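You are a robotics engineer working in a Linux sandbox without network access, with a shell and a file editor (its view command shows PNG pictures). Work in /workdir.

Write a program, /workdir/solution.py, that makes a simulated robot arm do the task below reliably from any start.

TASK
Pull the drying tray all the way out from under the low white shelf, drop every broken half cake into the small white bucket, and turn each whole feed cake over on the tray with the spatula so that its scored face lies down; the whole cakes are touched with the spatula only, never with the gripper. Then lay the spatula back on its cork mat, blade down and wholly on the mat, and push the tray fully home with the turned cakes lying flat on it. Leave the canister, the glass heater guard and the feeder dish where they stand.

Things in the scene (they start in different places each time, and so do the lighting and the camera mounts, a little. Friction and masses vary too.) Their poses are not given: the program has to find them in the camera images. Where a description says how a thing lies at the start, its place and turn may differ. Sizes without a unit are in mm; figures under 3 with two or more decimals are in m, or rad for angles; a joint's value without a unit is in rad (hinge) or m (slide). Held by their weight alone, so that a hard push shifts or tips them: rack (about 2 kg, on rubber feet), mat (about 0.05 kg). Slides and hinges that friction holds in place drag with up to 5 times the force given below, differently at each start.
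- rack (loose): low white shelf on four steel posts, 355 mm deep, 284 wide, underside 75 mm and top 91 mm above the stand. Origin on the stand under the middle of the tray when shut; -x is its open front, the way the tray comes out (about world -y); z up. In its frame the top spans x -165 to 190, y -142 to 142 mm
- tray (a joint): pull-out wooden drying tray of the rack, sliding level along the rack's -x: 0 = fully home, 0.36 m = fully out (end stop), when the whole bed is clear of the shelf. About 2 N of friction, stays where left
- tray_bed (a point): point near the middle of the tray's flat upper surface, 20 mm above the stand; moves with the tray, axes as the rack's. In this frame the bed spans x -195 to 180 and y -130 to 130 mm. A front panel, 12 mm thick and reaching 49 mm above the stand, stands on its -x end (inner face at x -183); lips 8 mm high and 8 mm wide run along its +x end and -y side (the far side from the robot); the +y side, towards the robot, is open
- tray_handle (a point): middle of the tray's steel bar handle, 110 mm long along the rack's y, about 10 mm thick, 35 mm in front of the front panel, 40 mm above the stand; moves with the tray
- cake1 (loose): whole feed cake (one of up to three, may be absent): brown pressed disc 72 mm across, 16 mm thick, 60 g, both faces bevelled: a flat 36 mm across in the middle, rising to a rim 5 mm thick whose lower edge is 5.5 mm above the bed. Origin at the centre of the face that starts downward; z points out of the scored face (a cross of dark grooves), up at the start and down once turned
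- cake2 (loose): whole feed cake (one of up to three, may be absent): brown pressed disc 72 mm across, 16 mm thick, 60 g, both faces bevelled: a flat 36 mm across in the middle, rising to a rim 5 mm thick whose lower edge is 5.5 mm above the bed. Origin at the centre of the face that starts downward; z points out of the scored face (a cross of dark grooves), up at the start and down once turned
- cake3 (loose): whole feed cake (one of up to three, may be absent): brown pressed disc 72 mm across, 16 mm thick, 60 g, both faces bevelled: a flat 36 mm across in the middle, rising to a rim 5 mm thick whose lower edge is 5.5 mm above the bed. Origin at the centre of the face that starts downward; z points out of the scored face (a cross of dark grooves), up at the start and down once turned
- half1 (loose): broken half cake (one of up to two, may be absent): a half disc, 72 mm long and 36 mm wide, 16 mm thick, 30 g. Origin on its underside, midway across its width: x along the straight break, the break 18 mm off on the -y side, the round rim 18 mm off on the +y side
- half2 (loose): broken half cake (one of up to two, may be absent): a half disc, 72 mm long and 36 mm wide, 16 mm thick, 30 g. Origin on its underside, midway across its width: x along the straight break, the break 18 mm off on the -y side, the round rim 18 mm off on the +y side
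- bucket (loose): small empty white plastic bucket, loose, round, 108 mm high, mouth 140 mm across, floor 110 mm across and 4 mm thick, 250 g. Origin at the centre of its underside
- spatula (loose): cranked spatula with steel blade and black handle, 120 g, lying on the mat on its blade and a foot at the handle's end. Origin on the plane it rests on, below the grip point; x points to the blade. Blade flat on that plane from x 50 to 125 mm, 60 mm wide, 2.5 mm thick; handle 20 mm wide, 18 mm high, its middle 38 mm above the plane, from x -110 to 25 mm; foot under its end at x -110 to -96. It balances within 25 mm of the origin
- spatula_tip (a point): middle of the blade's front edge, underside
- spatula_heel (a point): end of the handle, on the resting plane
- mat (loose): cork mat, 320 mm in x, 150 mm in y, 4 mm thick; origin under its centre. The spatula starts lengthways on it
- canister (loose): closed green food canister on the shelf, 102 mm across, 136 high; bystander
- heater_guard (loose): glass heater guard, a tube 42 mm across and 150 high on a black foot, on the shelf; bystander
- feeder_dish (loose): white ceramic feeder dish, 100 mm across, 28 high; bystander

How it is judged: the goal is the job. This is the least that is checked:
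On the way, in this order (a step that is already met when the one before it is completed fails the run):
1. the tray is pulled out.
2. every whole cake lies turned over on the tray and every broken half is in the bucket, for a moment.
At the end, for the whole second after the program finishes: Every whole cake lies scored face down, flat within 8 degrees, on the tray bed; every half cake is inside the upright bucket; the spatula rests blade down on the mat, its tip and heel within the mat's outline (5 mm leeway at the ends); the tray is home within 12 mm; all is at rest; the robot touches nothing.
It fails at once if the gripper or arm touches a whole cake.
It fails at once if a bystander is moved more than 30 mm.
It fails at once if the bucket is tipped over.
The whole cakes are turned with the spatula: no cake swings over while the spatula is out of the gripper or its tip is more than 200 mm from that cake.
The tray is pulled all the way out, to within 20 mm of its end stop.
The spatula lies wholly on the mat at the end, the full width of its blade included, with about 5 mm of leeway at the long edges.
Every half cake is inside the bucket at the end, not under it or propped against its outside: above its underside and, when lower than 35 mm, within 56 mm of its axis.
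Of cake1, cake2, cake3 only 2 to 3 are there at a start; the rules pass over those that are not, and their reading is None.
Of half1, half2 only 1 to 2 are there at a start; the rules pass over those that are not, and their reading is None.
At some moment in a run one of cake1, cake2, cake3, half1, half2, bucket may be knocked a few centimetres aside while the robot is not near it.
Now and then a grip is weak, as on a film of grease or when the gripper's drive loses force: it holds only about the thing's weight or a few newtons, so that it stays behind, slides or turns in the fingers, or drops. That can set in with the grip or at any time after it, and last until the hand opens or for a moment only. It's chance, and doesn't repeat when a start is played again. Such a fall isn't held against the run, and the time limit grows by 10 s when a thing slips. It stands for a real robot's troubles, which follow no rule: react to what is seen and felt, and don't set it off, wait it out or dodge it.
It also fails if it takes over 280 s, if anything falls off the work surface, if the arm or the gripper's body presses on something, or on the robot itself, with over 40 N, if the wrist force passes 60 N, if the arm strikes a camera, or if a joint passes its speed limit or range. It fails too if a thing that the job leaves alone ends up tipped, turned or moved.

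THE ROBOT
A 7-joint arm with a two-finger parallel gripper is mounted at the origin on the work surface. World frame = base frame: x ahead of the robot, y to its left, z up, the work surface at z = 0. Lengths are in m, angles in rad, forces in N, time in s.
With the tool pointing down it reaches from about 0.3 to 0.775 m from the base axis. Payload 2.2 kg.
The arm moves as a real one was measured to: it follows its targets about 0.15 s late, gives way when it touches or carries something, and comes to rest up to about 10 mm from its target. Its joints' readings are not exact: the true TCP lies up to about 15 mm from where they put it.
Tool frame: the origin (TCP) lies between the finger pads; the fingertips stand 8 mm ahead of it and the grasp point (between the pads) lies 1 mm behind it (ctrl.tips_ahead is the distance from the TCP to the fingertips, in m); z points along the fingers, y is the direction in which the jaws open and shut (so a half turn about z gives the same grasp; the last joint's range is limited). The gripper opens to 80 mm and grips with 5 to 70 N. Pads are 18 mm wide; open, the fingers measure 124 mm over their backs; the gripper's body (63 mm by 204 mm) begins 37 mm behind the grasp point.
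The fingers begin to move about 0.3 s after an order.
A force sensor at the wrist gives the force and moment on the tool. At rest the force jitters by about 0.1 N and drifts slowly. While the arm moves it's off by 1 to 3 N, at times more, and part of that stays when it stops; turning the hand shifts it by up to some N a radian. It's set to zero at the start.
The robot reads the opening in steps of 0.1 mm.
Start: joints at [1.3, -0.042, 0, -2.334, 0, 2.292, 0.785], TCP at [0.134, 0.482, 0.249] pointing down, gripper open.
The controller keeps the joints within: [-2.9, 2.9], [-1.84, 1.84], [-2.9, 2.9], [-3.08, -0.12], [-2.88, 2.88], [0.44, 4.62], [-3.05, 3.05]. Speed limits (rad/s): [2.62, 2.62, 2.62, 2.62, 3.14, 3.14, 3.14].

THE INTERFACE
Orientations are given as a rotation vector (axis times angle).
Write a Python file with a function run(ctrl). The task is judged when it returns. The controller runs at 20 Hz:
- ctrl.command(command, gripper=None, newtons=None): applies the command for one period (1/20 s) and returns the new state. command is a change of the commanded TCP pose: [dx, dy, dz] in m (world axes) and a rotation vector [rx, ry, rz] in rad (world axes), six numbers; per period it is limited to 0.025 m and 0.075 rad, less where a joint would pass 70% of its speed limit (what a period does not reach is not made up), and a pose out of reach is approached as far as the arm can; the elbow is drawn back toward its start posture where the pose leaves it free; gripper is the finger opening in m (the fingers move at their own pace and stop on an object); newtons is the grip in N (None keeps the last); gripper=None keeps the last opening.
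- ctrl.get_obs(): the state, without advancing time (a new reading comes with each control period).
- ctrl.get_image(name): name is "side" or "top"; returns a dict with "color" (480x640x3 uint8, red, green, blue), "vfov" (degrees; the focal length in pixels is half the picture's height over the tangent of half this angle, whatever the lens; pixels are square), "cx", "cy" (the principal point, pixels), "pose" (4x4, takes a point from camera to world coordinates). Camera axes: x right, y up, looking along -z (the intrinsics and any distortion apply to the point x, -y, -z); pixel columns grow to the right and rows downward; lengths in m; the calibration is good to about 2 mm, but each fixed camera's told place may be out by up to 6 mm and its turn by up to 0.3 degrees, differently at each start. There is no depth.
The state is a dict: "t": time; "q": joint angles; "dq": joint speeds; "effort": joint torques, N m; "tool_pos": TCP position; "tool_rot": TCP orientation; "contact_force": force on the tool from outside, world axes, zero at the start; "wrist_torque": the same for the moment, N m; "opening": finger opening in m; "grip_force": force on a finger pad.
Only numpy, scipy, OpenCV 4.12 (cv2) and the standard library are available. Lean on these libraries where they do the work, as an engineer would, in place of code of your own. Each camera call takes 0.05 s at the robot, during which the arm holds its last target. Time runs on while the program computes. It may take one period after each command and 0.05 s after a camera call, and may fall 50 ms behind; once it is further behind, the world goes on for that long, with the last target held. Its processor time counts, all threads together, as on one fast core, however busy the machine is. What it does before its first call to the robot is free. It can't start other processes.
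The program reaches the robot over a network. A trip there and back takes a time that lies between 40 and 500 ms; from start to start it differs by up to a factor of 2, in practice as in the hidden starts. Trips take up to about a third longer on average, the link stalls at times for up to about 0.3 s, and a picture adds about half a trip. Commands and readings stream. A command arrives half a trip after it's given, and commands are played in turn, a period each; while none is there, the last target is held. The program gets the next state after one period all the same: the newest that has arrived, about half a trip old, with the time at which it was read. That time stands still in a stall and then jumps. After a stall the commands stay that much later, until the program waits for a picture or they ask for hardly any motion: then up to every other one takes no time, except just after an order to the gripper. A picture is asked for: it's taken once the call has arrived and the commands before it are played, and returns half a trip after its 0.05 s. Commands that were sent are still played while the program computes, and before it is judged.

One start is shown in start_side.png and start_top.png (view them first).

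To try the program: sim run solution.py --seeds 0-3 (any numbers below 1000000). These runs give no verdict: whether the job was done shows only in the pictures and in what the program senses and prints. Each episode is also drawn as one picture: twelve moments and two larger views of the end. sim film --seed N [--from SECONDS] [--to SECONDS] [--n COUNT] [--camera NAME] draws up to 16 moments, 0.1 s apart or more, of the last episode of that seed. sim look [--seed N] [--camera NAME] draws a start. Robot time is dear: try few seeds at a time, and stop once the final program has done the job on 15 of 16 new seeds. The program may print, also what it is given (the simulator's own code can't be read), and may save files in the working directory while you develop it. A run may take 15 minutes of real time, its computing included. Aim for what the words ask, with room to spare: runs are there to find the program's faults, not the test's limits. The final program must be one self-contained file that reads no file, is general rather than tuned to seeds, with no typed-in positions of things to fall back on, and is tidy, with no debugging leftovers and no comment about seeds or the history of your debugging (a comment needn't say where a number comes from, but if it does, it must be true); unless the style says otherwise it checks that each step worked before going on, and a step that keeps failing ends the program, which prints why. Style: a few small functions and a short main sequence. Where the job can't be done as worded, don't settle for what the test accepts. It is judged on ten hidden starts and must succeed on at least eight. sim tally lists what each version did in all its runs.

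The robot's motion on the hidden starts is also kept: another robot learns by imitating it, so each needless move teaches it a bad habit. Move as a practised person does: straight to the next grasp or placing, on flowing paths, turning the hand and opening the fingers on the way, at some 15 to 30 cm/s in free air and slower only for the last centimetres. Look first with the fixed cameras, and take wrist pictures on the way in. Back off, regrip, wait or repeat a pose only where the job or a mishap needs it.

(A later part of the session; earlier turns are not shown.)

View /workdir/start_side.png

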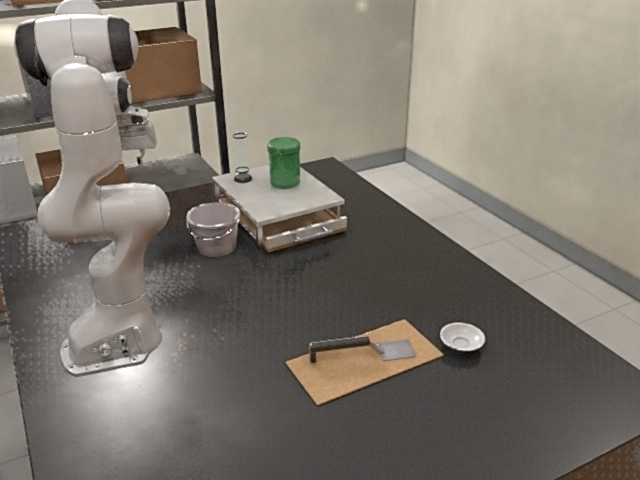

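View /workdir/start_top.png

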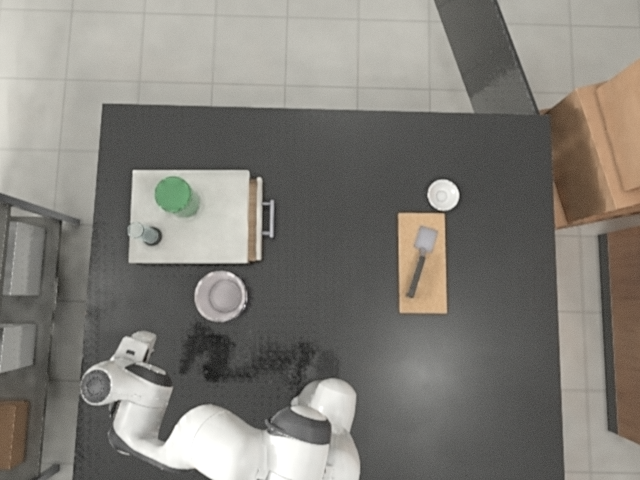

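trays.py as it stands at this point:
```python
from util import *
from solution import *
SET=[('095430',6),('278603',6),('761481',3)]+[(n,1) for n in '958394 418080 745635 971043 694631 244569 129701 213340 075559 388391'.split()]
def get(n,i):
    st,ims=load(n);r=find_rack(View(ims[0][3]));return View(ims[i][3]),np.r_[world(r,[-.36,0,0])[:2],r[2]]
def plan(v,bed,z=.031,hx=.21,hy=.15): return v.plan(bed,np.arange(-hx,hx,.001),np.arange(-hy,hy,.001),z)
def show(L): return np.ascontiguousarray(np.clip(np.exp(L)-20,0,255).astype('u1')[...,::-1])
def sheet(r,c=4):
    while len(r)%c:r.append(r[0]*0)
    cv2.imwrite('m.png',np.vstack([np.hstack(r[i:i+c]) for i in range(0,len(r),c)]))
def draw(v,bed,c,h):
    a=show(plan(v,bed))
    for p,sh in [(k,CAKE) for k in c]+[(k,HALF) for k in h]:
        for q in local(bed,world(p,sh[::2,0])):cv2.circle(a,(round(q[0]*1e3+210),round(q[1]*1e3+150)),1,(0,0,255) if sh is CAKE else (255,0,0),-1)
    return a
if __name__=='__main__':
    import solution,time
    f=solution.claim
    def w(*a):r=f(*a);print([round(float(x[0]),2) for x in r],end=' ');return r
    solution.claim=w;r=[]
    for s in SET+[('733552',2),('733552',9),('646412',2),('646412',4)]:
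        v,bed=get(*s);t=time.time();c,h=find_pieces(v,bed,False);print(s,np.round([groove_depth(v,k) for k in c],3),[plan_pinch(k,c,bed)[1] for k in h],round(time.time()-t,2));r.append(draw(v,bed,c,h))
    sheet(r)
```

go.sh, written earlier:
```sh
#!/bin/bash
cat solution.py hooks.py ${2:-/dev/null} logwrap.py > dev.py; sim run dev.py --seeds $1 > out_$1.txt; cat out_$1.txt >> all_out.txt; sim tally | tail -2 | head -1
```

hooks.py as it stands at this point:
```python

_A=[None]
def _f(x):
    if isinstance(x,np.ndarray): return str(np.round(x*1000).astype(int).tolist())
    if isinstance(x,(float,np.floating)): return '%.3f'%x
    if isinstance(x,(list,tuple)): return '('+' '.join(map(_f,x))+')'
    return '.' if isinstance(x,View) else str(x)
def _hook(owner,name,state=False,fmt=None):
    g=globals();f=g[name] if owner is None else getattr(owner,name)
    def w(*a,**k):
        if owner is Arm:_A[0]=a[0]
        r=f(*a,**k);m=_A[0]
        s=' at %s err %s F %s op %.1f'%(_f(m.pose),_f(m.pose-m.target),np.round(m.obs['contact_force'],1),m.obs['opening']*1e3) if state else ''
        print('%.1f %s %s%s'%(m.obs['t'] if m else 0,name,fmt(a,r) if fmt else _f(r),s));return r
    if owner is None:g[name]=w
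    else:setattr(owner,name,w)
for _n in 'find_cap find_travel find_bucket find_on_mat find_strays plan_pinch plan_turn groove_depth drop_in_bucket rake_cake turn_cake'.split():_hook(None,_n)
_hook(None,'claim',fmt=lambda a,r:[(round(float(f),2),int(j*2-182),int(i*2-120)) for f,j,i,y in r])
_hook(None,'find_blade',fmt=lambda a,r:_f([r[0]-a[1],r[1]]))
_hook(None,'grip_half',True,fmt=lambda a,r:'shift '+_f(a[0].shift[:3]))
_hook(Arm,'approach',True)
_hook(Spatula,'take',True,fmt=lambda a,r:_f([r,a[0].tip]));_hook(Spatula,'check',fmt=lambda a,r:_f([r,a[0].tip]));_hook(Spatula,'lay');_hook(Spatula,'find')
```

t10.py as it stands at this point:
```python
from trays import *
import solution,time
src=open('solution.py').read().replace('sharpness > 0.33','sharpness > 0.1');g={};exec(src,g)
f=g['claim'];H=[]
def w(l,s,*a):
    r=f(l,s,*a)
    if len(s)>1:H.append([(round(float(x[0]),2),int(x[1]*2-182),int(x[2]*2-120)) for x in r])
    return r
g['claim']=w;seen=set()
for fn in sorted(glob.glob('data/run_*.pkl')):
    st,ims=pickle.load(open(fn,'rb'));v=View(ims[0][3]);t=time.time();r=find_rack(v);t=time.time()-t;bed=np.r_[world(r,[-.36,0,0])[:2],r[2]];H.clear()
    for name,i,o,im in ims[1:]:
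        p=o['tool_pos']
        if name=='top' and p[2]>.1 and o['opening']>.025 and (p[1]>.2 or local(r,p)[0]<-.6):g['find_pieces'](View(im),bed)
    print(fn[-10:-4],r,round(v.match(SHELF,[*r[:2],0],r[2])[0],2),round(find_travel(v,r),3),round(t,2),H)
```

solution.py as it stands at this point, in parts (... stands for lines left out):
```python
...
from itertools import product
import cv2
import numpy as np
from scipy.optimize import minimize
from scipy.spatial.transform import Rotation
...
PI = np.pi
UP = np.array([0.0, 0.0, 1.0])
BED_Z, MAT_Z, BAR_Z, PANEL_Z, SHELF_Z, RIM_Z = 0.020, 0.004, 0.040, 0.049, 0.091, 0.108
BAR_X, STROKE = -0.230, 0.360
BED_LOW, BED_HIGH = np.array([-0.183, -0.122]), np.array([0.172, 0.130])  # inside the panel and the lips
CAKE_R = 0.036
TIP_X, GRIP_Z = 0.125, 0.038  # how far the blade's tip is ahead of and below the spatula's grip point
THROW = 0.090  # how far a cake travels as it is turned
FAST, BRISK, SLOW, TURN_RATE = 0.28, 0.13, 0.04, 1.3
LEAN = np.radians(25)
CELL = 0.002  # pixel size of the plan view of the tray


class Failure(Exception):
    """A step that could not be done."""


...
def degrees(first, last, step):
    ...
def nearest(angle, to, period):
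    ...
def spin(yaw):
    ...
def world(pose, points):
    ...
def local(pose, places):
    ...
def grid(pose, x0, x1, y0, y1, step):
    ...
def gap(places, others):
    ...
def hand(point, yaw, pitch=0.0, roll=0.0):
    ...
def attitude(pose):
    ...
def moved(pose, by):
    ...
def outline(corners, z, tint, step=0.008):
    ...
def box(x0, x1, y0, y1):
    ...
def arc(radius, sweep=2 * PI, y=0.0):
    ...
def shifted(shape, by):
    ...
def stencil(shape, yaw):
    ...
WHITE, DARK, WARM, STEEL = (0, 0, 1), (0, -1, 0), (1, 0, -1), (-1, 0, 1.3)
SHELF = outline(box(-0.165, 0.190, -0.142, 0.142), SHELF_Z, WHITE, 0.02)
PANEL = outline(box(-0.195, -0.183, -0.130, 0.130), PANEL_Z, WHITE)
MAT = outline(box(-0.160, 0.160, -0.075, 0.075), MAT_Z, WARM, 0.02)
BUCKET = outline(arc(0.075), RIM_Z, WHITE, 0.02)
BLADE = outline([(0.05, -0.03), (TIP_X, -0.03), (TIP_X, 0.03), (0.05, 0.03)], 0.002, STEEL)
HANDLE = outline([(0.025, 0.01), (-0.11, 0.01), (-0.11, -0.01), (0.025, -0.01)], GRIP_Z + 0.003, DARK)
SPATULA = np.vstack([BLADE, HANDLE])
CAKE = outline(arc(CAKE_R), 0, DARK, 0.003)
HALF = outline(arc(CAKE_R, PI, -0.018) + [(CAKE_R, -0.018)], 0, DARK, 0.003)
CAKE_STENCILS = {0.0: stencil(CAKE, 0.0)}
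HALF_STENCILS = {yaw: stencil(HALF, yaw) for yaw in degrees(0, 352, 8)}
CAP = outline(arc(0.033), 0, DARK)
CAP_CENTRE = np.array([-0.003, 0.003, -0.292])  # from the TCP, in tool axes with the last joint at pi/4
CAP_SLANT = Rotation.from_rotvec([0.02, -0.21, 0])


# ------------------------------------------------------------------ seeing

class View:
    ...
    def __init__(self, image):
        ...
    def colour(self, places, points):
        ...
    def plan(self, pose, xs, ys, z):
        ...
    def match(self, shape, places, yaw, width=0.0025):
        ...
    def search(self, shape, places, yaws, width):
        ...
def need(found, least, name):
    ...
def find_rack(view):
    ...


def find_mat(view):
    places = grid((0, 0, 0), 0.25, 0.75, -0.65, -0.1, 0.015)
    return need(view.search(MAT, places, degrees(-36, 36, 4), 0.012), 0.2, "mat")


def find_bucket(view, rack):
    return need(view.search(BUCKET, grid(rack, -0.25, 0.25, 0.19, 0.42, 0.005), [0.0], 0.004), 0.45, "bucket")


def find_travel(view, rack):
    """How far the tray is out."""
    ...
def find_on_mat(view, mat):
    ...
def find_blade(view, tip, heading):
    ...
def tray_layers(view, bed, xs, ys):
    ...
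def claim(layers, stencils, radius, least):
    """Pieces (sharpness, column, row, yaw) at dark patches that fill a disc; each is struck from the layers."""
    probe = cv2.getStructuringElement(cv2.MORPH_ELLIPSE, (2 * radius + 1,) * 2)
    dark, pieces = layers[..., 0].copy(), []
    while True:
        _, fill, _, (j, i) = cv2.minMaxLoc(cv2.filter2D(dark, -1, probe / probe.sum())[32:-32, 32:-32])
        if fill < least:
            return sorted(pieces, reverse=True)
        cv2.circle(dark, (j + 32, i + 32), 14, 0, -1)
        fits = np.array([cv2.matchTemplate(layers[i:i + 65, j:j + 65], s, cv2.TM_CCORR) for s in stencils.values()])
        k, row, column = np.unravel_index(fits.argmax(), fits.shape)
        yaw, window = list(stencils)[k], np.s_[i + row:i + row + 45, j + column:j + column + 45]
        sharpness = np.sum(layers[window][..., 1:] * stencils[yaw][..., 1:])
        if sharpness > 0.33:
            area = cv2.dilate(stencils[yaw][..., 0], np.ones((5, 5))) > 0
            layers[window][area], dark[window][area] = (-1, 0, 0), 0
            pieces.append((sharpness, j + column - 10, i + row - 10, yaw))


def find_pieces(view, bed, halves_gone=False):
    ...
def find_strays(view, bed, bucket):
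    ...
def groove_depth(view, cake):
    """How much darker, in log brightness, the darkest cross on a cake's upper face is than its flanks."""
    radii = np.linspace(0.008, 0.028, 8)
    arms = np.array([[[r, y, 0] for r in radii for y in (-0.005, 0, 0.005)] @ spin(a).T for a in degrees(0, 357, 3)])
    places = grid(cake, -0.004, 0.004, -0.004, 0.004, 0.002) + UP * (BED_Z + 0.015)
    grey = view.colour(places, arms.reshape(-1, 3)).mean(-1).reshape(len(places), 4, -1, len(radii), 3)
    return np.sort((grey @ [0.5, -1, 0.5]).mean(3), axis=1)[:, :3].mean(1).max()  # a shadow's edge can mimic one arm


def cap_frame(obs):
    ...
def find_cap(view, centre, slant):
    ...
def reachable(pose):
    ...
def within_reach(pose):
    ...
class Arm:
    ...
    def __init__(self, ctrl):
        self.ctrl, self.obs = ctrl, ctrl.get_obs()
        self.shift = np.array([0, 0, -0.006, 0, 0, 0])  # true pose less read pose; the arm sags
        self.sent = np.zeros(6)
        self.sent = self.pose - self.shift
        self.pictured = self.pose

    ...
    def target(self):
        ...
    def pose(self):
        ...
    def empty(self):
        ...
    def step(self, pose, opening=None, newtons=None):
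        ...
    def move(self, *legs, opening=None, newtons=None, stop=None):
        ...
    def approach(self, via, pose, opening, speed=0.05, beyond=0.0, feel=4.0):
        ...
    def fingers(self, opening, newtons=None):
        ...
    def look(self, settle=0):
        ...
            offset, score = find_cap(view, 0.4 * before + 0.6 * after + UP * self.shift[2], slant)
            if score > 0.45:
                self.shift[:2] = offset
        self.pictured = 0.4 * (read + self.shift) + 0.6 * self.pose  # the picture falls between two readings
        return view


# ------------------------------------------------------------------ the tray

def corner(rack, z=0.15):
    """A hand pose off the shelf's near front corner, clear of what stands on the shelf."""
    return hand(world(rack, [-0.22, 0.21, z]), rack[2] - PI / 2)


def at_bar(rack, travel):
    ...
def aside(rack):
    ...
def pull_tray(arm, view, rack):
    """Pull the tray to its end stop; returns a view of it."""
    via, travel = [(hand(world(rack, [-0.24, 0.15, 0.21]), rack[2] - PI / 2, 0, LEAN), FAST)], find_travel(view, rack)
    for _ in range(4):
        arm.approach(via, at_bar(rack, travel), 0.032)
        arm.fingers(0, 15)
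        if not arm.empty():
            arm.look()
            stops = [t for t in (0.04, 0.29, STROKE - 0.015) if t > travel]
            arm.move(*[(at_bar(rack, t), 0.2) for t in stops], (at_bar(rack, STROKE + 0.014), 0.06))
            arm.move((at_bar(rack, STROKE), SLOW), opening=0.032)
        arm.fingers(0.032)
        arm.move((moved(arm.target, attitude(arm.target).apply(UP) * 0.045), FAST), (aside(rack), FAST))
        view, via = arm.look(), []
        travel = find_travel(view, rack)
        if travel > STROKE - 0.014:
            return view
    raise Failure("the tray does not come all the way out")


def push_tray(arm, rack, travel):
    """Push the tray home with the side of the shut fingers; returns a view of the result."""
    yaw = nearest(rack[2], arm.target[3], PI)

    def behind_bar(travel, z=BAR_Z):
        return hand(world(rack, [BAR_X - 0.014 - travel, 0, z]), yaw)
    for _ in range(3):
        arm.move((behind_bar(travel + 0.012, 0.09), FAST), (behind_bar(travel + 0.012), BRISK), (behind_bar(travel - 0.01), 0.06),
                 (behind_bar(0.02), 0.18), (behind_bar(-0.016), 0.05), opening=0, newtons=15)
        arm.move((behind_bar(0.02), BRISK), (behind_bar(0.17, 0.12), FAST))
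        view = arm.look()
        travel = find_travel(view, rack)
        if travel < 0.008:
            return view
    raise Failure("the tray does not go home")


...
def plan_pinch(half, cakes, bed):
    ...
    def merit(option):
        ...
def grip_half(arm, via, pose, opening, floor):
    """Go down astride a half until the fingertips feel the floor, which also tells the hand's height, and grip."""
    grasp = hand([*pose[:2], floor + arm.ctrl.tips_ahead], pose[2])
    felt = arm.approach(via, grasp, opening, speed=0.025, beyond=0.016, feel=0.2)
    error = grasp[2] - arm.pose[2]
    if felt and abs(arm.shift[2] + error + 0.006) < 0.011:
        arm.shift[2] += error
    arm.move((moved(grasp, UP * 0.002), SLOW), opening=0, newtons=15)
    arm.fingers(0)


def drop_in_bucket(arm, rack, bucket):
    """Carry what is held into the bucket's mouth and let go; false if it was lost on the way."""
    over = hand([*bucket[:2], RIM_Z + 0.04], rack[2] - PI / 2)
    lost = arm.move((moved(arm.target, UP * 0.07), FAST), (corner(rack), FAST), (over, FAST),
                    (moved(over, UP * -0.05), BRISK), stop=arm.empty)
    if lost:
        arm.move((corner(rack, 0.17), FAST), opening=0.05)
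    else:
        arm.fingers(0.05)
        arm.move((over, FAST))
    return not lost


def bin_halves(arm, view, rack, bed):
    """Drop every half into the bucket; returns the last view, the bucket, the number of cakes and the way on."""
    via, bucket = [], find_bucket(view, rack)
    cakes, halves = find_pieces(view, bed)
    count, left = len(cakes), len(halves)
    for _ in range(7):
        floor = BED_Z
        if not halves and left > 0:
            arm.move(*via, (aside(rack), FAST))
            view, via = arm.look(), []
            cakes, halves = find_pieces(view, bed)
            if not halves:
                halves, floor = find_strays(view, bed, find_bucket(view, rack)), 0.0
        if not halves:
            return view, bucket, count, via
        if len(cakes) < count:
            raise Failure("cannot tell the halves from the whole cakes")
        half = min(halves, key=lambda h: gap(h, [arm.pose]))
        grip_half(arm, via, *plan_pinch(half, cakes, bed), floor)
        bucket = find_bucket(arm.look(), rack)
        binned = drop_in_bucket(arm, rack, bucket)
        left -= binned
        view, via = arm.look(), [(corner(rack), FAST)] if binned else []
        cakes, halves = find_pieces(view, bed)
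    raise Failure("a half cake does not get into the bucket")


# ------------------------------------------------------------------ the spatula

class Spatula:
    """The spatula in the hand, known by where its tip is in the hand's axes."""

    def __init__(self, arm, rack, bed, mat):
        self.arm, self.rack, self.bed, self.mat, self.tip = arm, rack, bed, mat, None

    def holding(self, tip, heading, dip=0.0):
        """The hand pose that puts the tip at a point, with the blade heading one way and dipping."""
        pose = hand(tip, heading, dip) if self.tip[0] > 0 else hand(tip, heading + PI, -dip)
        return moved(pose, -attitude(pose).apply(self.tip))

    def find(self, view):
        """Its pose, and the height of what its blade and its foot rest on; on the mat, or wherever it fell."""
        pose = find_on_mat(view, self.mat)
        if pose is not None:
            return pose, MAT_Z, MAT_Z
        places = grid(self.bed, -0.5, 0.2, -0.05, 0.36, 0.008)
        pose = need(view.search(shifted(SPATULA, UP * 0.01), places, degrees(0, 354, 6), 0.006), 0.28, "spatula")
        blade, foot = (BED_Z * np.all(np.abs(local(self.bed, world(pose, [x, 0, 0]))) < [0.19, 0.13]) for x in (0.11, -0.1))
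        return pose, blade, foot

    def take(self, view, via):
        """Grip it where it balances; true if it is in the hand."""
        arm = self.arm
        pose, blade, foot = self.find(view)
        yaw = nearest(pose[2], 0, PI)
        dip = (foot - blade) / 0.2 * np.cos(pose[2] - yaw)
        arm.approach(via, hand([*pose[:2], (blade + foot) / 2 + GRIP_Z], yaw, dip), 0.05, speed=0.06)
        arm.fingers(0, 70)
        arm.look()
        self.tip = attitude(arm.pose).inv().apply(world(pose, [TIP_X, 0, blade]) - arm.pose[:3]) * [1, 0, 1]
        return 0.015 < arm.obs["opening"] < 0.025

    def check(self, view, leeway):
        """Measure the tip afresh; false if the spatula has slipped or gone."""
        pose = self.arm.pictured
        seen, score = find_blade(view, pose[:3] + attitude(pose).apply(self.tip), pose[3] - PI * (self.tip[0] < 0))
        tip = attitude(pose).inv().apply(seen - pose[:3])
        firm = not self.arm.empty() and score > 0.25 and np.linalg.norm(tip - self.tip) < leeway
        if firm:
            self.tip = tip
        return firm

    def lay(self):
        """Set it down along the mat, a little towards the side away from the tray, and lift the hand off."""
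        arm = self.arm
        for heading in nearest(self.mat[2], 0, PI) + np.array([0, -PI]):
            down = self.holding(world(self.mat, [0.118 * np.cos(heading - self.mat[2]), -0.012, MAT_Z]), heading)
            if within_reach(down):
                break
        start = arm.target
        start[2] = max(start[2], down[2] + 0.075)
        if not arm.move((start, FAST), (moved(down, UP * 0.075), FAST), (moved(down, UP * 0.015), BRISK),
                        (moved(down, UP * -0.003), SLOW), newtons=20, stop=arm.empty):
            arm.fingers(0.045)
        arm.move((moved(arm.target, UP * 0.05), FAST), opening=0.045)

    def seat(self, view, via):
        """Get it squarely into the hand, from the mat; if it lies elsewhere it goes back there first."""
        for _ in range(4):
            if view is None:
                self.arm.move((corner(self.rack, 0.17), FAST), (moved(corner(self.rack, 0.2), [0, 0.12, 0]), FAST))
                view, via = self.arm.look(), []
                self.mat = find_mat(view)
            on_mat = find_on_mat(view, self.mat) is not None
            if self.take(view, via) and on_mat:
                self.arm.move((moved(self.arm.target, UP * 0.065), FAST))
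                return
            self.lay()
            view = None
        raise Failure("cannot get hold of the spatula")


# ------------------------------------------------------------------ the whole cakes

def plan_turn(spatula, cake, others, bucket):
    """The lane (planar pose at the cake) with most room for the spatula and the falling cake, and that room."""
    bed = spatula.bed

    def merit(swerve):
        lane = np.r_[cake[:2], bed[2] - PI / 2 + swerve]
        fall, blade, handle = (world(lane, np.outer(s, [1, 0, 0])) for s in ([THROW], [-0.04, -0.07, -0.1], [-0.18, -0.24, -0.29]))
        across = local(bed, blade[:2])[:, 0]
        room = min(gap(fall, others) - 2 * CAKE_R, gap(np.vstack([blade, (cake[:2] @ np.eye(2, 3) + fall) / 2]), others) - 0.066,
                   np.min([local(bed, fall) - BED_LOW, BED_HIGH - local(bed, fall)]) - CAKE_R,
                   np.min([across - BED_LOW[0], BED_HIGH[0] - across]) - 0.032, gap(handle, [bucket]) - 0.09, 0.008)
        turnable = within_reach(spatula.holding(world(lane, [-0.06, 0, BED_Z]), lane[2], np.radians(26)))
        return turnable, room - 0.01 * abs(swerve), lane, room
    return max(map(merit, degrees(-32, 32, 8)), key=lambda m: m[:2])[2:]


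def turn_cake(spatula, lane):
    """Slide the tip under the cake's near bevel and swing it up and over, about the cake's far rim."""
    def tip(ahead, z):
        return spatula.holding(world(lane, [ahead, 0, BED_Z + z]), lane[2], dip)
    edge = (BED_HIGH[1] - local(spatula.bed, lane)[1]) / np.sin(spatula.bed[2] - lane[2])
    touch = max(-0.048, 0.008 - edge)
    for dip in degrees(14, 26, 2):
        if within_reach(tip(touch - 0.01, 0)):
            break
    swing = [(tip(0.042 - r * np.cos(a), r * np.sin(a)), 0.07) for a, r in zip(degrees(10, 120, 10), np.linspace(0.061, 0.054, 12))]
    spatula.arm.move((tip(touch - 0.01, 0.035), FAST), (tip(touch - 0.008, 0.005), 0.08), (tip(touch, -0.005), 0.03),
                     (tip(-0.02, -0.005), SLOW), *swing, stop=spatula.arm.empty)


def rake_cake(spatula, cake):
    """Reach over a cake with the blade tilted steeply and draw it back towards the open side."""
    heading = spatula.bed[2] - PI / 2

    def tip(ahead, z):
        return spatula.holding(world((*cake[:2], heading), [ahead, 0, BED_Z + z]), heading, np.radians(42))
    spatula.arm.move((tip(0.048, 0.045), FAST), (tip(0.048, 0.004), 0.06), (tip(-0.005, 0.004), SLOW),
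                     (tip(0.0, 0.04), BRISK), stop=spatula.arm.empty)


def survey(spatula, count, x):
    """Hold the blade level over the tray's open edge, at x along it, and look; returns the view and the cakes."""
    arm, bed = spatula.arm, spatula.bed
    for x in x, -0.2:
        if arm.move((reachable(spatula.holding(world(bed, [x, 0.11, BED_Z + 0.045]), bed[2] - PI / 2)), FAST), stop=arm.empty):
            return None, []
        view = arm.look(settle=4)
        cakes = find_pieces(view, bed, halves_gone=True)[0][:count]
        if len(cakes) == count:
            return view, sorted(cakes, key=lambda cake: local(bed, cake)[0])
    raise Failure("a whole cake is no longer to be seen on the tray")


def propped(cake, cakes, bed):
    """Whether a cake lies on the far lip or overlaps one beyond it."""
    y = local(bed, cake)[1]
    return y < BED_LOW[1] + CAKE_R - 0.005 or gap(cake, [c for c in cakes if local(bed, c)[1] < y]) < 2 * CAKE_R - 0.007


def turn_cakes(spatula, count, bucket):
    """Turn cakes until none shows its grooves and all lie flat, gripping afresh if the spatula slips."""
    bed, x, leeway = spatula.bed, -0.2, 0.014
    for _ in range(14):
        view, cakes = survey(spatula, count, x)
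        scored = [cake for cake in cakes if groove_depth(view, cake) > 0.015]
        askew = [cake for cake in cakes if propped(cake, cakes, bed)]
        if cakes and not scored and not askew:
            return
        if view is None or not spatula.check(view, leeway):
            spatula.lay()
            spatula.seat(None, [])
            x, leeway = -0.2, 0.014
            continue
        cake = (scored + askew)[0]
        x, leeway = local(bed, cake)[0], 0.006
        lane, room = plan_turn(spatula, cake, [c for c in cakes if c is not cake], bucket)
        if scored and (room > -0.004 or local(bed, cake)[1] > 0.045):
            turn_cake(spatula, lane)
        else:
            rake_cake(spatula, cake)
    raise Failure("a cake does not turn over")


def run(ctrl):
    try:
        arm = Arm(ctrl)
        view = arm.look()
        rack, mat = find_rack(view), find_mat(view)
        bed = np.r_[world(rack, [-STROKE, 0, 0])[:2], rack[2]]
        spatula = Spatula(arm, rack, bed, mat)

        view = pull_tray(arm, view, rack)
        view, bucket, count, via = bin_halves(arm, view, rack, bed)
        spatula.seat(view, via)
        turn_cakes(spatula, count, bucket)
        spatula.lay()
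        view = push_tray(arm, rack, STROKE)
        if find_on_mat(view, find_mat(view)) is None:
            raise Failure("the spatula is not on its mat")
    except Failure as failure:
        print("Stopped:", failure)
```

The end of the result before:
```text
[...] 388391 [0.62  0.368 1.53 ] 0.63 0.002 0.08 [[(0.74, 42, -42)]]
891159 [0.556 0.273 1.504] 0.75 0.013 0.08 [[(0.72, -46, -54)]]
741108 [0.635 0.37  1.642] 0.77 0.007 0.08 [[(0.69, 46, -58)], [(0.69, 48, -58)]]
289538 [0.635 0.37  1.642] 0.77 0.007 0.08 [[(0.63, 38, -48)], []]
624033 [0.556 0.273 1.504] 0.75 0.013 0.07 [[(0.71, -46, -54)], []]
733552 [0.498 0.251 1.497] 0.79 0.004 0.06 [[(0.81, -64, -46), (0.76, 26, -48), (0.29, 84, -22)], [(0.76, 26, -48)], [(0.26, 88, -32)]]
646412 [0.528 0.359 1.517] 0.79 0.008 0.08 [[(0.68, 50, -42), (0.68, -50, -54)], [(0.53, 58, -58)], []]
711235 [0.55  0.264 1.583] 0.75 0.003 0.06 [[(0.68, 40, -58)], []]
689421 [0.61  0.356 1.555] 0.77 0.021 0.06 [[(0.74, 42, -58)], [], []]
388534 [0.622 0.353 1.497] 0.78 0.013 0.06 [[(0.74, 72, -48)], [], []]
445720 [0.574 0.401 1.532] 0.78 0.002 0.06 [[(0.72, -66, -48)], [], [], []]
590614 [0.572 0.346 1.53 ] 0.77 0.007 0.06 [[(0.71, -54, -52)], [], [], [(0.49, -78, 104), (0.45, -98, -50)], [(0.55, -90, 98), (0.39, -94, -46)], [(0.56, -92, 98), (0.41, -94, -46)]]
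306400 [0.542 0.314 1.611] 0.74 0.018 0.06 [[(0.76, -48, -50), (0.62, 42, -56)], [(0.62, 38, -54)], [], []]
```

```bash
cd /workdir; python3 - <<'E'
s=open('solution.py').read()
def rep(a,b):
    global s
    assert s.count(a)==1,a
    s=s.replace(a,b)
def sec(a,b,new):
    global s
    i=s.index(a);j=s.index(b,i);s=s[:i]+new+s[j:]
rep("sharpness > 0.33","sharpness > 0.38")
rep("CAP_CENTRE = np.array([-0.003,","CAP_CENTRE = np.array([0.002,")
rep("        self.pictured = self.pose\n","")
rep("pose = self.arm.pictured","pose = self.arm.pose")
rep("grid(cake, -0.004, 0.004, -0.004, 0.004, 0.002)","grid(cake, -0.006, 0.006, -0.006, 0.006, 0.002)")
rep("SPATULA = np.vstack([BLADE, HANDLE])","""NECK = np.vstack([outline([(0.05, 0.03), (0.05, 0.008), (0.03, 0.008)], 0.01, STEEL, 0.005),
                  outline([(0.03, -0.008), (0.05, -0.008), (0.05, -0.03)], 0.01, STEEL, 0.005)])
SPATULA = np.vstack([BLADE, NECK, HANDLE])""")
sec("    def look","# ------------------------------------------------------------------ the tray",'''    def grip(self, newtons):
        """Close the fingers, afresh if the hold feels weak; true if something is firmly held."""
        for _ in range(3):
            self.fingers(0, newtons)
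            if self.empty() or self.obs["grip_force"] > 0.4 * newtons:
                return not self.empty()
            self.fingers(self.obs["opening"] + 0.016)
        raise Failure("the gripper stays weak")

    def settle(self):
        """Wait until the hand, which trails its target, has all but stopped."""
        for _ in range(10):
            pose, then = self.pose, self.obs["t"]
            self.step(self.target)
            self.step(self.target)
            if np.linalg.norm((self.pose - pose) * [1, 1, 1, 0.1, 0.2, 0.2]) < 0.015 * (self.obs["t"] - then):
                break

    def look(self):
        """Take a picture; if the arm stood still for it, note where the hand really is."""
        before = cap_frame(self.obs)[0]
        view = View(self.ctrl.get_image("top"))
        self.obs = self.ctrl.get_obs()
        centre, slant = cap_frame(self.obs)
        if np.linalg.norm(centre - before) < 0.005:
            offset, score = find_cap(view, centre + UP * self.shift[2], slant)
            if score > 0.45:
                self.shift[:2] = offset
        return view


''')
rep("""        arm.fingers(0, 15)
        if not arm.empty():
""","""        if arm.grip(15):
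""")
rep("def push_tray(arm, rack, travel):","def push_tray(arm, rack):")
rep("    yaw = nearest(rack[2], arm.target[3], PI)\n","    yaw, travel = nearest(rack[2], arm.target[3], PI), STROKE\n")
rep("""        view = arm.look()
        travel = find_travel(view, rack)
        if travel < 0.008:""","""        view = arm.look()
        rack = find_rack(view)
        travel = find_travel(view, rack)
        if travel < 0.008:""")
rep("    arm.fingers(0)\n","    arm.grip(15)\n")
rep("""        arm.move((corner(rack, 0.17), FAST), opening=0.05)
""","""        arm.move((corner(rack, 0.17), FAST), opening=0.05)
        arm.settle()
""")
sec("class Spatula","# ------------------------------------------------------------------ the whole cakes",'''class Spatula:
    """The spatula, known while in the hand by where its tip is in the hand's axes."""

    def __init__(self, arm, rack, bed, mat):
        self.arm, self.rack, self.bed, self.mat, self.tip = arm, rack, bed, mat, None

    def holding(self, tip, heading, dip=0.0):
        """The hand pose that puts the tip at a point, with the blade heading one way and dipping."""
        pose = hand(tip, heading, dip) if self.tip[0] > 0 else hand(tip, heading + PI, -dip)
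        return moved(pose, -attitude(pose).apply(self.tip))

    def loose(self):
        return self.arm.empty() or self.arm.obs["grip_force"] < 15

    def find_fallen(self, view):
        """Its pose off the mat, and the heights at which its blade and its foot rest."""
        places = grid(self.bed, -0.5, 0.2, -0.05, 0.36, 0.008)
        pose = need(view.search(shifted(SPATULA, UP * 0.01), places, degrees(0, 354, 6), 0.006), 0.3, "spatula lying flat")
        on_bed = np.all(np.abs(local(self.bed, world(pose, [[0.11, 0, 0], [-0.1, 0, 0]]))) < [0.19, 0.13], axis=1)
        return pose, *(BED_Z * on_bed)

    def grasp(self, via, pose, blade_z=MAT_Z, foot_z=MAT_Z):
        """Grip it where it balances; true if it is in the hand."""
        arm, yaw = self.arm, nearest(pose[2], 0, PI)
        dip = (foot_z - blade_z) / 0.2 * np.cos(pose[2] - yaw)
        arm.approach(via, hand([*pose[:2], (blade_z + foot_z) / 2 + GRIP_Z], yaw, dip), 0.05, speed=0.06)
        if not (arm.grip(70) and 0.015 < arm.obs["opening"] < 0.025):
            arm.fingers(0.05)
            arm.move((moved(arm.target, UP * 0.07), FAST))
            return False
        arm.look()
        self.tip = attitude(arm.pose).inv().apply(world(pose, [TIP_X, 0, blade_z]) - arm.pose[:3]) * [1, 0, 1]
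        return True

    def take(self, view=None, via=()):
        """Lift it off the mat; if it lies elsewhere, it is put back there first, which squares it."""
        for _ in range(4):
            if view is None:
                self.arm.move((corner(self.rack, 0.19), FAST), (moved(corner(self.rack, 0.19), [0, 0.1, 0]), FAST))
                view, via = self.arm.look(), ()
                self.mat = find_mat(view)
            pose = find_on_mat(view, self.mat)
            if pose is not None and self.grasp(via, pose):
                return
            if pose is None and self.grasp(via, *self.find_fallen(view)):
                self.lay(askew=True)
            view = None
        raise Failure("cannot get hold of the spatula")

    def check(self, view, leeway):
        """Measure the tip afresh; false if the spatula has slipped."""
        pose = self.arm.pose
        seen, score = find_blade(view, pose[:3] + attitude(pose).apply(self.tip), pose[3] - PI * (self.tip[0] < 0))
        tip = attitude(pose).inv().apply(seen - pose[:3])
        firm = not self.loose() and score > 0.25 and abs(tip[0] - self.tip[0]) < leeway
        if firm:
            self.tip = tip
        return firm

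    def stroke(self, *legs):
        """Move the blade over the bed, and draw it off if it snags or comes loose."""
        arm, free = self.arm, self.arm.obs["contact_force"]
        if arm.move(*legs, stop=lambda: self.loose() or np.linalg.norm((arm.obs["contact_force"] - free)[:2]) > 6):
            arm.move((moved(arm.pose, spin(self.bed[2]) @ [0, 0.015, 0.035]), BRISK))

    def lay(self, askew=False):
        """Set it down along the mat, a little towards the side away from the tray, and lift the hand off.

        If it may hang askew, the hand comes down in an arc about the tip, so that the mat levels it.
        """
        arm = self.arm
        for heading in nearest(self.mat[2], 0, PI) + np.array([0, -PI]):
            ahead = spin(heading)[:, 0]
            down = self.holding(world(self.mat, [0.008, -0.018, MAT_Z]) + ahead * 0.118, heading)
            if within_reach(down):
                break
        stations = [(0.07, 0.11), (0.04, 0.06), (0.008, 0.02)] if askew else [(0, 0.07), (0, 0.015)]
        above, *sinking = [moved(down, ahead * x + UP * z) for x, z in stations]
        start = np.r_[arm.target[:2], max(arm.target[2], above[2]), arm.target[3:]]
        arm.move((start, FAST), (above, FAST), *[(pose, BRISK) for pose in sinking], (moved(down, UP * -0.003), SLOW),
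                 newtons=15 if askew else None, stop=arm.empty)
        arm.fingers(0.045)
        arm.move((moved(arm.target, UP * 0.05), FAST))


''')
sec("def turn_cake(","def propped",'''def turn_cake(spatula, lane):
    """Slide the tip under the cake's near bevel and swing it up and over, about the cake's far rim.

    The tip must come down well inside the open edge, so a cake that lies too near it is first nudged inwards.
    """
    def tip(ahead, z):
        return spatula.holding(world(lane, [ahead, 0, BED_Z + z]), lane[2], dip)
    edge = (BED_HIGH[1] - local(spatula.bed, lane)[1]) / np.sin(spatula.bed[2] - lane[2])
    down = max(-0.050, 0.022 - edge)
    nudge = max(0, down + 0.046)
    for dip in degrees(14, 26, 2):
        if within_reach(tip(-0.056, 0)):
            break
    swing = [(tip(nudge + 0.042 - radius * np.cos(a), radius * np.sin(a)), 0.075)
             for a, radius in zip(degrees(10, 120, 10), np.linspace(0.061, 0.054, 12))]
    spatula.stroke((tip(-0.056, 0.035), FAST), (tip(-0.054, 0.005), 0.08), (tip(down, 0.004), SLOW),
                   (tip(down + 0.005, -0.005), 0.03), (tip(nudge - 0.020, -0.005), SLOW), *swing)


def rake_cake(spatula, cake):
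    """Reach over a cake with the blade tilted steeply and draw it back towards the open side."""
    heading = spatula.bed[2] - PI / 2

    def tip(ahead, z):
        return spatula.holding(world((*cake[:2], heading), [ahead, 0, BED_Z + z]), heading, np.radians(42))
    spatula.stroke((tip(0.058, 0.05), 0.2), (tip(0.058, 0.004), 0.05), (tip(-0.005, 0.004), SLOW), (tip(0.0, 0.05), BRISK))


def survey(spatula, count, x):
    """Hold the blade level over the tray's open edge, at x along it, and look; returns the view and the cakes."""
    arm, bed = spatula.arm, spatula.bed
    for x in x, CLEAR_X:
        hover = reachable(spatula.holding(world(bed, [x, 0.11, BED_Z + 0.05]), bed[2] - PI / 2))
        start = np.r_[arm.target[:2], max(arm.target[2], hover[2]), arm.target[3:]]
        if arm.move((start, FAST), (hover, 0.22), stop=spatula.loose):
            return None, []
        arm.settle()
        view = arm.look()
        cakes = find_pieces(view, bed, halves_gone=True)[0][:count]
        if len(cakes) == count:
            return view, sorted(cakes, key=lambda cake: local(bed, cake)[0])
    raise Failure("a whole cake is no longer to be seen on the tray")


''')
rep("CELL = 0.002","CLEAR_X = -0.2  # a place along the tray where the blade hides no cake\nCELL = 0.002")
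sec("def turn_cakes","def run",'''def turn_cakes(spatula, count, bucket):
    """Turn cakes until none shows its grooves and all lie flat; returns the last view."""
    bed, x, leeway = spatula.bed, CLEAR_X, 0.014
    for _ in range(12):
        view, cakes = survey(spatula, count, x)
        scored = [c for c in cakes if groove_depth(view, c) > 0.017 - 0.1 * local(bed, c)[1]]  # unturned ones lie nearer
        uneven = [c for c in cakes if propped(c, cakes, bed)]
        if cakes and not scored and not uneven:
            return view
        if view is None or not spatula.check(view, leeway):
            spatula.lay(askew=True)
            spatula.take()
            x, leeway = CLEAR_X, 0.014
            continue
        cake = (scored + uneven)[0]
        x, leeway = local(bed, cake)[0], 0.007
        lane, room = plan_turn(spatula, cake, [c for c in cakes if c is not cake], bucket)
        if scored and (room > -0.004 or local(bed, cake)[1] > 0.03):
            turn_cake(spatula, lane)
        else:
            rake_cake(spatula, cake)
    raise Failure("a cake does not turn over")


''')
rep("""        spatula.seat(view, via)
        turn_cakes(spatula, count, bucket)
        spatula.lay()
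        view = push_tray(arm, rack, STROKE)
""","""        spatula.take(view, via)
        view = turn_cakes(spatula, count, bucket)
        spatula.lay()
        view = push_tray(arm, find_rack(view))
""")
open('solution.py','w').write(s)
h=open('hooks.py').read().replace("_hook(Spatula,'take'","_hook(Spatula,'grasp'").replace("_hook(Spatula,'find')","_hook(Spatula,'find_fallen');_hook(Arm,'grip',fmt=lambda a,r:_f([r,a[0].obs['grip_force']]))").replace(" find_bucket","")
open('hooks.py','w').write(h)
E
cat > t11.py <<'E'
from trays import *
import sys
S=[];P=[]
for fn in sorted(glob.glob('data/run_*.pkl')):
    st,ims=pickle.load(open(fn,'rb'));r=find_rack(View(ims[0][3]));bed=np.r_[world(r,[-.36,0,0])[:2],r[2]]
    for k,(name,i,o,im) in enumerate(ims[1:]):
        if name=='top' and .018<o['opening']<.021 and o['tool_pos'][2]>.08:
            v=View(im)
            for c in find_pieces(v,bed,True)[0]:
                y=local(bed,c)[1];(S if y>-.005 else P).append((round(float(groove_depth(v,c)),4),fn[-10:-4],k+1))
print(len(S),sorted(S)[:8]);print(len(P),sorted(P)[-8:])
E
python3 t11.py; ./go.sh 4-7; grep -v "drawn\|groove\|find_on_mat\|approach" out_4-7.txt | cut -c1-170
```

```text
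57 [(0.0213, '590614', 8), (0.0239, '689421', 7), (0.025, '689421', 6), (0.0283, '388534', 11), (0.0288, '646412', 10), (0.0296, '590614', 6), (0.0313, '646412', 9), (0.0315, '590614', 6)]
50 [(0.0098, '388534', 10), (0.0102, '646412', 11), (0.0104, '689421', 12), (0.0108, '445720', 11), (0.011, '388534', 12), (0.0116, '646412', 9), (0.013, '445720', 15), (0.013, '624033', 14)]
version 9, dev.py: 4 runs, on seeds 4-7; peak wrist force 18 N, highest fall 60 mm, largest shift of a thing to be left alone 2 mm
seed 4: ran (62.78 s, 0.65 s of it while the program computed)
  peaks (forces smoothed over 0.04 s; joint_speed as a share of its limit): {'wrist_N': 18.09, 'joint_speed': 0.42}
  printed:
    0.0 find_cap ([-2, -4] 0.785)
    0.0 find_travel 0.013
    4.7 grip (True 14.916)
    5.0 find_cap ([-10, 7] 0.761)
    9.8 find_travel 0.357
    9.8 claim [(0.79, 102, 56), (0.78, 6, 54), (0.75, -90, 52)]
    9.8 claim [(0.64, 54, -48)]
    9.8 plan_pinch ([647, 45, 240] 0.064)
    14.0 grip (True 15.594)
    14.0 grip_half shift [-10, 7, -9] at [649, 45, 28, 241, 6, 4] err [2, 0, -2, 1, 6, 4] F [-0.8 -0.1  1.6] op 35.6
    14.3 find_cap ([-10, 2] 0.770)
    18.1 drop_in_bucket True
    18.4 claim [(0.8, 6, 54), (0.78, -90, 50), (0.74, 104, 56)]
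    18.4 claim []
    22.9 grip (True 69.383)
    23.1 find_cap ([-8, 7] 0.805)
    23.1 grasp (True [-126, 0, -41]) at [523, -300, 44, -90, 11, 9] err [-4, 4, 2, 0, 11, 9] F [-3.6  2.6  6.5] op 19.6
    26.8 find_cap ([-6, 5] 0.825)
    26.8 claim [(0.8, 6, 54), (0.76, -88, 50), (0.74, 104, 56)]
    26.8 find_blade ([-4, 4, 0] 0.476)
    26.8 check (True [-122, -3, -41])
    26.8 plan_turn ([539, -90, -74] 0.008)
    31.1 turn_cake None
    32.9 find_cap ([-6, 4] 0.827)
    32.9 claim [(0.85, -74, -38), (0.79, 8, 54), (0.72, 104, 56)]
    32.9 find_blade ([-3, -2, 0] 0.541)
    32.9 check (True [-119, -1, -41])
    32.9 plan_turn ([542, 6, -74] 0.008)
    37.1 turn_cake None
    39.2 find_cap ([-7, 3] 0.822)
    39.2 claim [(0.81, -76, -38), (0.75, 2, -36), (0.74, 102, 56)]
    39.2 find_blade ([0, -2, 0] 0.529)
    39.2 check (True [-120, 1, -41])
    39.2 plan_turn ([547, 100, -74] 0.008)
    43.4 turn_cake None
    45.2 find_cap ([-7, 2] 0.817)
    45.2 claim [(0.86, 108, -36), (0.76, -76, -38), (0.76, 0, -36)]
    49.6 lay None
    56.5 find_travel 0.067
    61.3 find_travel -0.000
    LOG data/run_21648000784.pkl
seed 5: ran (86.48 s, 0.37 s of it while the program computed)
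  peaks (forces smoothed over 0.04 s; joint_speed as a share of its limit): {'wrist_N': 16.14, 'joint_speed': 0.46}
  printed:
    0.0 find_cap ([1, -3] 0.769)
    0.0 find_travel 0.002
    4.5 grip (True 14.909)
    4.8 find_cap ([-6, 8] 0.716)
    9.8 find_travel 0.358
    9.8 claim [(0.77, 6, 46), (0.72, -104, 46), (0.66, 94, 52)]
    9.8 claim [(0.7, -66, -50)]
    9.8 plan_pinch ([607, -27, 135] 0.064)
    14.9 grip (True 15.093)
    14.9 grip_half shift [-6, 8, -7] at [608, -26, 27, 135, 6, 14] err [1, 1, -3, -1, 6, 14] F [ 0.4 -1.2  1. ] op 35.5
    15.1 find_cap ([-6, 4] 0.767)
    19.1 drop_in_bucket True
    19.4 claim [(0.73, 6, 46), (0.7, -104, 46), (0.64, 96, 52)]
    19.4 claim []
    23.8 grip (True 69.974)
    24.0 find_cap ([-4, 8] 0.805)
    24.0 grasp (True [124, 0, -38]) at [443, -304, 44, -160, 11, 10] err [-3, 4, 2, -4, 11, 10] F [-2.8  1.4  6.8] op 19.6
    26.1 find_cap ([-2, 6] 0.827)
    26.1 claim [(0.73, -100, 40), (0.72, 6, 46), (0.62, 94, 56)]
    26.1 find_blade ([2, -7, 0] 0.474)
    26.1 check (True [126, -7, -38])
    26.1 plan_turn ([516, -57, -39] 0.008)
    30.4 turn_cake None
    32.3 find_cap ([-3, 4] 0.810)
    32.3 claim [(0.75, -102, -48), (0.7, 4, 48), (0.61, 92, 56)]
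    32.3 find_blade ([-8, 4, 0] 0.429)
    32.3 check (False [126, -7, -38])
    36.9 lay None
    44.1 grip (True 69.957)
    44.3 find_cap ([-4, 8] 0.803)
    44.3 grasp (True [127, 0, -38]) at [442, -297, 44, -199, 13, 7] err [-4, 4, 2, -10, 13, 7] F [-3.5  1.8  7.8] op 19.6
    46.4 find_cap ([-2, 6] 0.823)
    46.4 claim [(0.71, 4, 48), (0.7, -106, -44), (0.64, 94, 56)]
    46.4 find_blade ([1, -7, 0] 0.480)
    46.4 check (True [129, -7, -38])
    46.4 plan_turn ([512, 47, -39] 0.008)
    51.0 turn_cake None
    52.8 find_cap ([-3, 3] 0.798)
    52.8 claim [(0.7, 12, -40), (0.68, -106, -44), (0.64, 92, 56)]
    52.8 find_blade ([-8, 7, 0] 0.446)
    52.8 check (False [129, -7, -38])
    57.9 lay None
    65.0 grip (True 69.995)
    65.2 find_cap ([-4, 8] 0.806)
    65.2 grasp (True [128, 0, -38]) at [442, -295, 44, -195, 13, 7] err [-4, 4, 2, -11, 13, 7] F [-3.5  1.9  7.9] op 19.6
    67.3 find_cap ([-2, 6] 0.826)
    67.3 claim [(0.72, 12, -40), (0.67, -106, -44), (0.64, 94, 56)]
    67.3 find_blade ([2, -7, 0] 0.475)
    67.3 check (True [130, -6, -38])
    67.3 plan_turn ([507, 137, -39] 0.008)
    72.2 turn_cake None
    74.1 find_cap ([-3, 2] 0.790)
    74.1 claim [(0.73, 112, -34), (0.72, -102, -46), (0.71, 12, -40)]
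    78.5 lay None
    85.0 find_travel 0.001
    LOG data/run_21681727551.pkl
seed 6: ran (57.78 s, 0.55 s of it while the program computed)
  peaks (forces smoothed over 0.04 s; joint_speed as a share of its limit): {'wrist_N': 15.04, 'joint_speed': 0.4}
  printed:
    0.0 find_cap ([-5, -8] 0.679)
    0.0 find_travel 0.021
    4.8 grip (True 14.983)
    5.2 find_cap ([-6, 6] 0.735)
    10.0 find_travel 0.359
    10.0 claim [(0.81, 4, 32), (0.75, -80, 46), (0.69, 110, 50)]
    10.0 claim [(0.7, 42, -60)]
    10.0 plan_pinch ([665, 38, 19] 0.064)
    14.3 grip (True 15.034)
    14.3 grip_half shift [-6, 6, -9] at [666, 39, 28, 21, 8, 13] err [1, 1, -2, 2, 8, 13] F [ 0.2 -1.   0.7] op 36.5
    14.5 find_cap ([-6, 1] 0.775)
    18.7 drop_in_bucket True
    19.1 claim [(0.69, 114, 54), (0.69, 14, 32), (0.67, -60, 44)]
    19.1 claim []
    24.1 grip (True 69.647)
    24.4 find_cap ([-1, 3] 0.787)
    24.4 grasp (True [119, 0, -39]) at [437, -391, 43, 91, 6, 14] err [-3, 5, 1, 1, 6, 14] F [-2.7  2.3  6.3] op 19.6
    26.5 find_cap ([-2, 2] 0.804)
    26.5 claim [(0.72, 110, 50), (0.71, -60, 44), (0.63, 12, 30)]
    26.5 find_blade ([-1, -2, 0] 0.464)
    26.5 check (True [119, -2, -38])
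    26.5 plan_turn ([559, -63, -16] 0.008)
    30.8 turn_cake None
    32.7 find_cap ([-4, 0] 0.792)
    32.7 claim [(0.85, -64, -40), (0.8, 12, 30), (0.69, 110, 50)]
    32.7 find_blade ([-2, 0, 0] 0.467)
    32.7 check (True [117, -2, -39])
    32.7 plan_turn ([574, 9, 124] 0.008)
    36.9 turn_cake None
    38.8 find_cap ([-4, 0] 0.796)
    38.8 claim [(0.85, -64, -40), (0.8, 30, -58), (0.68, 110, 50)]
    38.8 find_blade ([0, -2, 0] 0.455)
    38.8 check (True [116, -3, -39])
    38.8 plan_turn ([556, 107, -16] 0.008)
    43.1 turn_cake None
    45.1 find_cap ([-5, -1] 0.788)
    45.1 claim [(0.82, -64, -38), (0.76, 30, -58), (0.61, 114, -38)]
    49.8 lay None
    56.3 find_travel 0.002
    LOG data/run_21631293705.pkl
seed 7: ran (56.53 s, 0.39 s of it while the program computed)
  peaks (forces smoothed over 0.04 s; joint_speed as a share of its limit): {'wrist_N': 14.32, 'joint_speed': 0.47}
  printed:
    0.0 find_cap ([-4, -8] 0.622)
    0.0 find_travel 0.007
    4.7 grip (True 14.962)
    5.0 find_cap ([-5, 6] 0.739)
    9.8 find_travel 0.359
    9.8 claim [(0.63, -88, 34), (0.62, -4, 40), (0.58, 86, 46)]
    9.8 claim [(0.71, -52, -48)]
    9.8 plan_pinch ([603, -68, -425] 0.064)
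    14.0 grip (True 15.000)
    14.0 grip_half shift [-5, 6, -8] at [606, -66, 27, -419, 1, 2] err [4, 2, -3, 6, 1, 2] F [ 0.2 -0.1  0.8] op 35.4
    14.4 find_cap ([-5, 3] 0.793)
    18.6 drop_in_bucket True
    18.9 claim [(0.7, -88, 34), (0.59, -4, 40), (0.57, 88, 46)]
    18.9 claim []
    23.7 grip (True 69.854)
    24.0 find_cap ([-1, 6] 0.767)
    24.0 grasp (True [122, 0, -38]) at [451, -388, 43, -217, 11, 9] err [-3, 5, 1, 4, 11, 9] F [-3.5  1.8  5.9] op 19.6
    26.3 find_cap ([-1, 3] 0.828)
    26.3 claim [(0.69, -88, 34), (0.6, -4, 40), (0.59, 90, 42)]
    26.3 find_blade ([1, -4, 0] 0.482)
    26.3 check (True [123, -4, -37])
    26.3 plan_turn ([519, -101, -41] 0.008)
    30.6 turn_cake None
    32.4 find_cap ([-3, 1] 0.815)
    32.4 claim [(0.8, -94, -52), (0.62, -20, 64), (0.55, 84, 44)]
    32.4 find_blade ([-4, 4, 0] 0.499)
    32.4 check (True [119, -1, -38])
    32.4 plan_turn ([492, -31, 99] 0.008)
    36.6 turn_cake None
    38.1 find_cap ([-3, 1] 0.803)
    38.1 claim [(0.8, -96, -54), (0.67, -22, -28), (0.6, 92, 40)]
    38.1 find_blade ([1, -2, 0] 0.545)
    38.1 check (True [120, -2, -38])
    38.1 plan_turn ([521, 80, -41] 0.008)
    42.4 turn_cake None
    44.3 find_cap ([-4, 0] 0.799)
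    44.3 claim [(0.81, -96, -54), (0.79, 88, -46), (0.68, -22, -28)]
    48.7 lay None
    55.1 find_travel 0.001
    LOG data/run_21644594602.pkl
4 run
```

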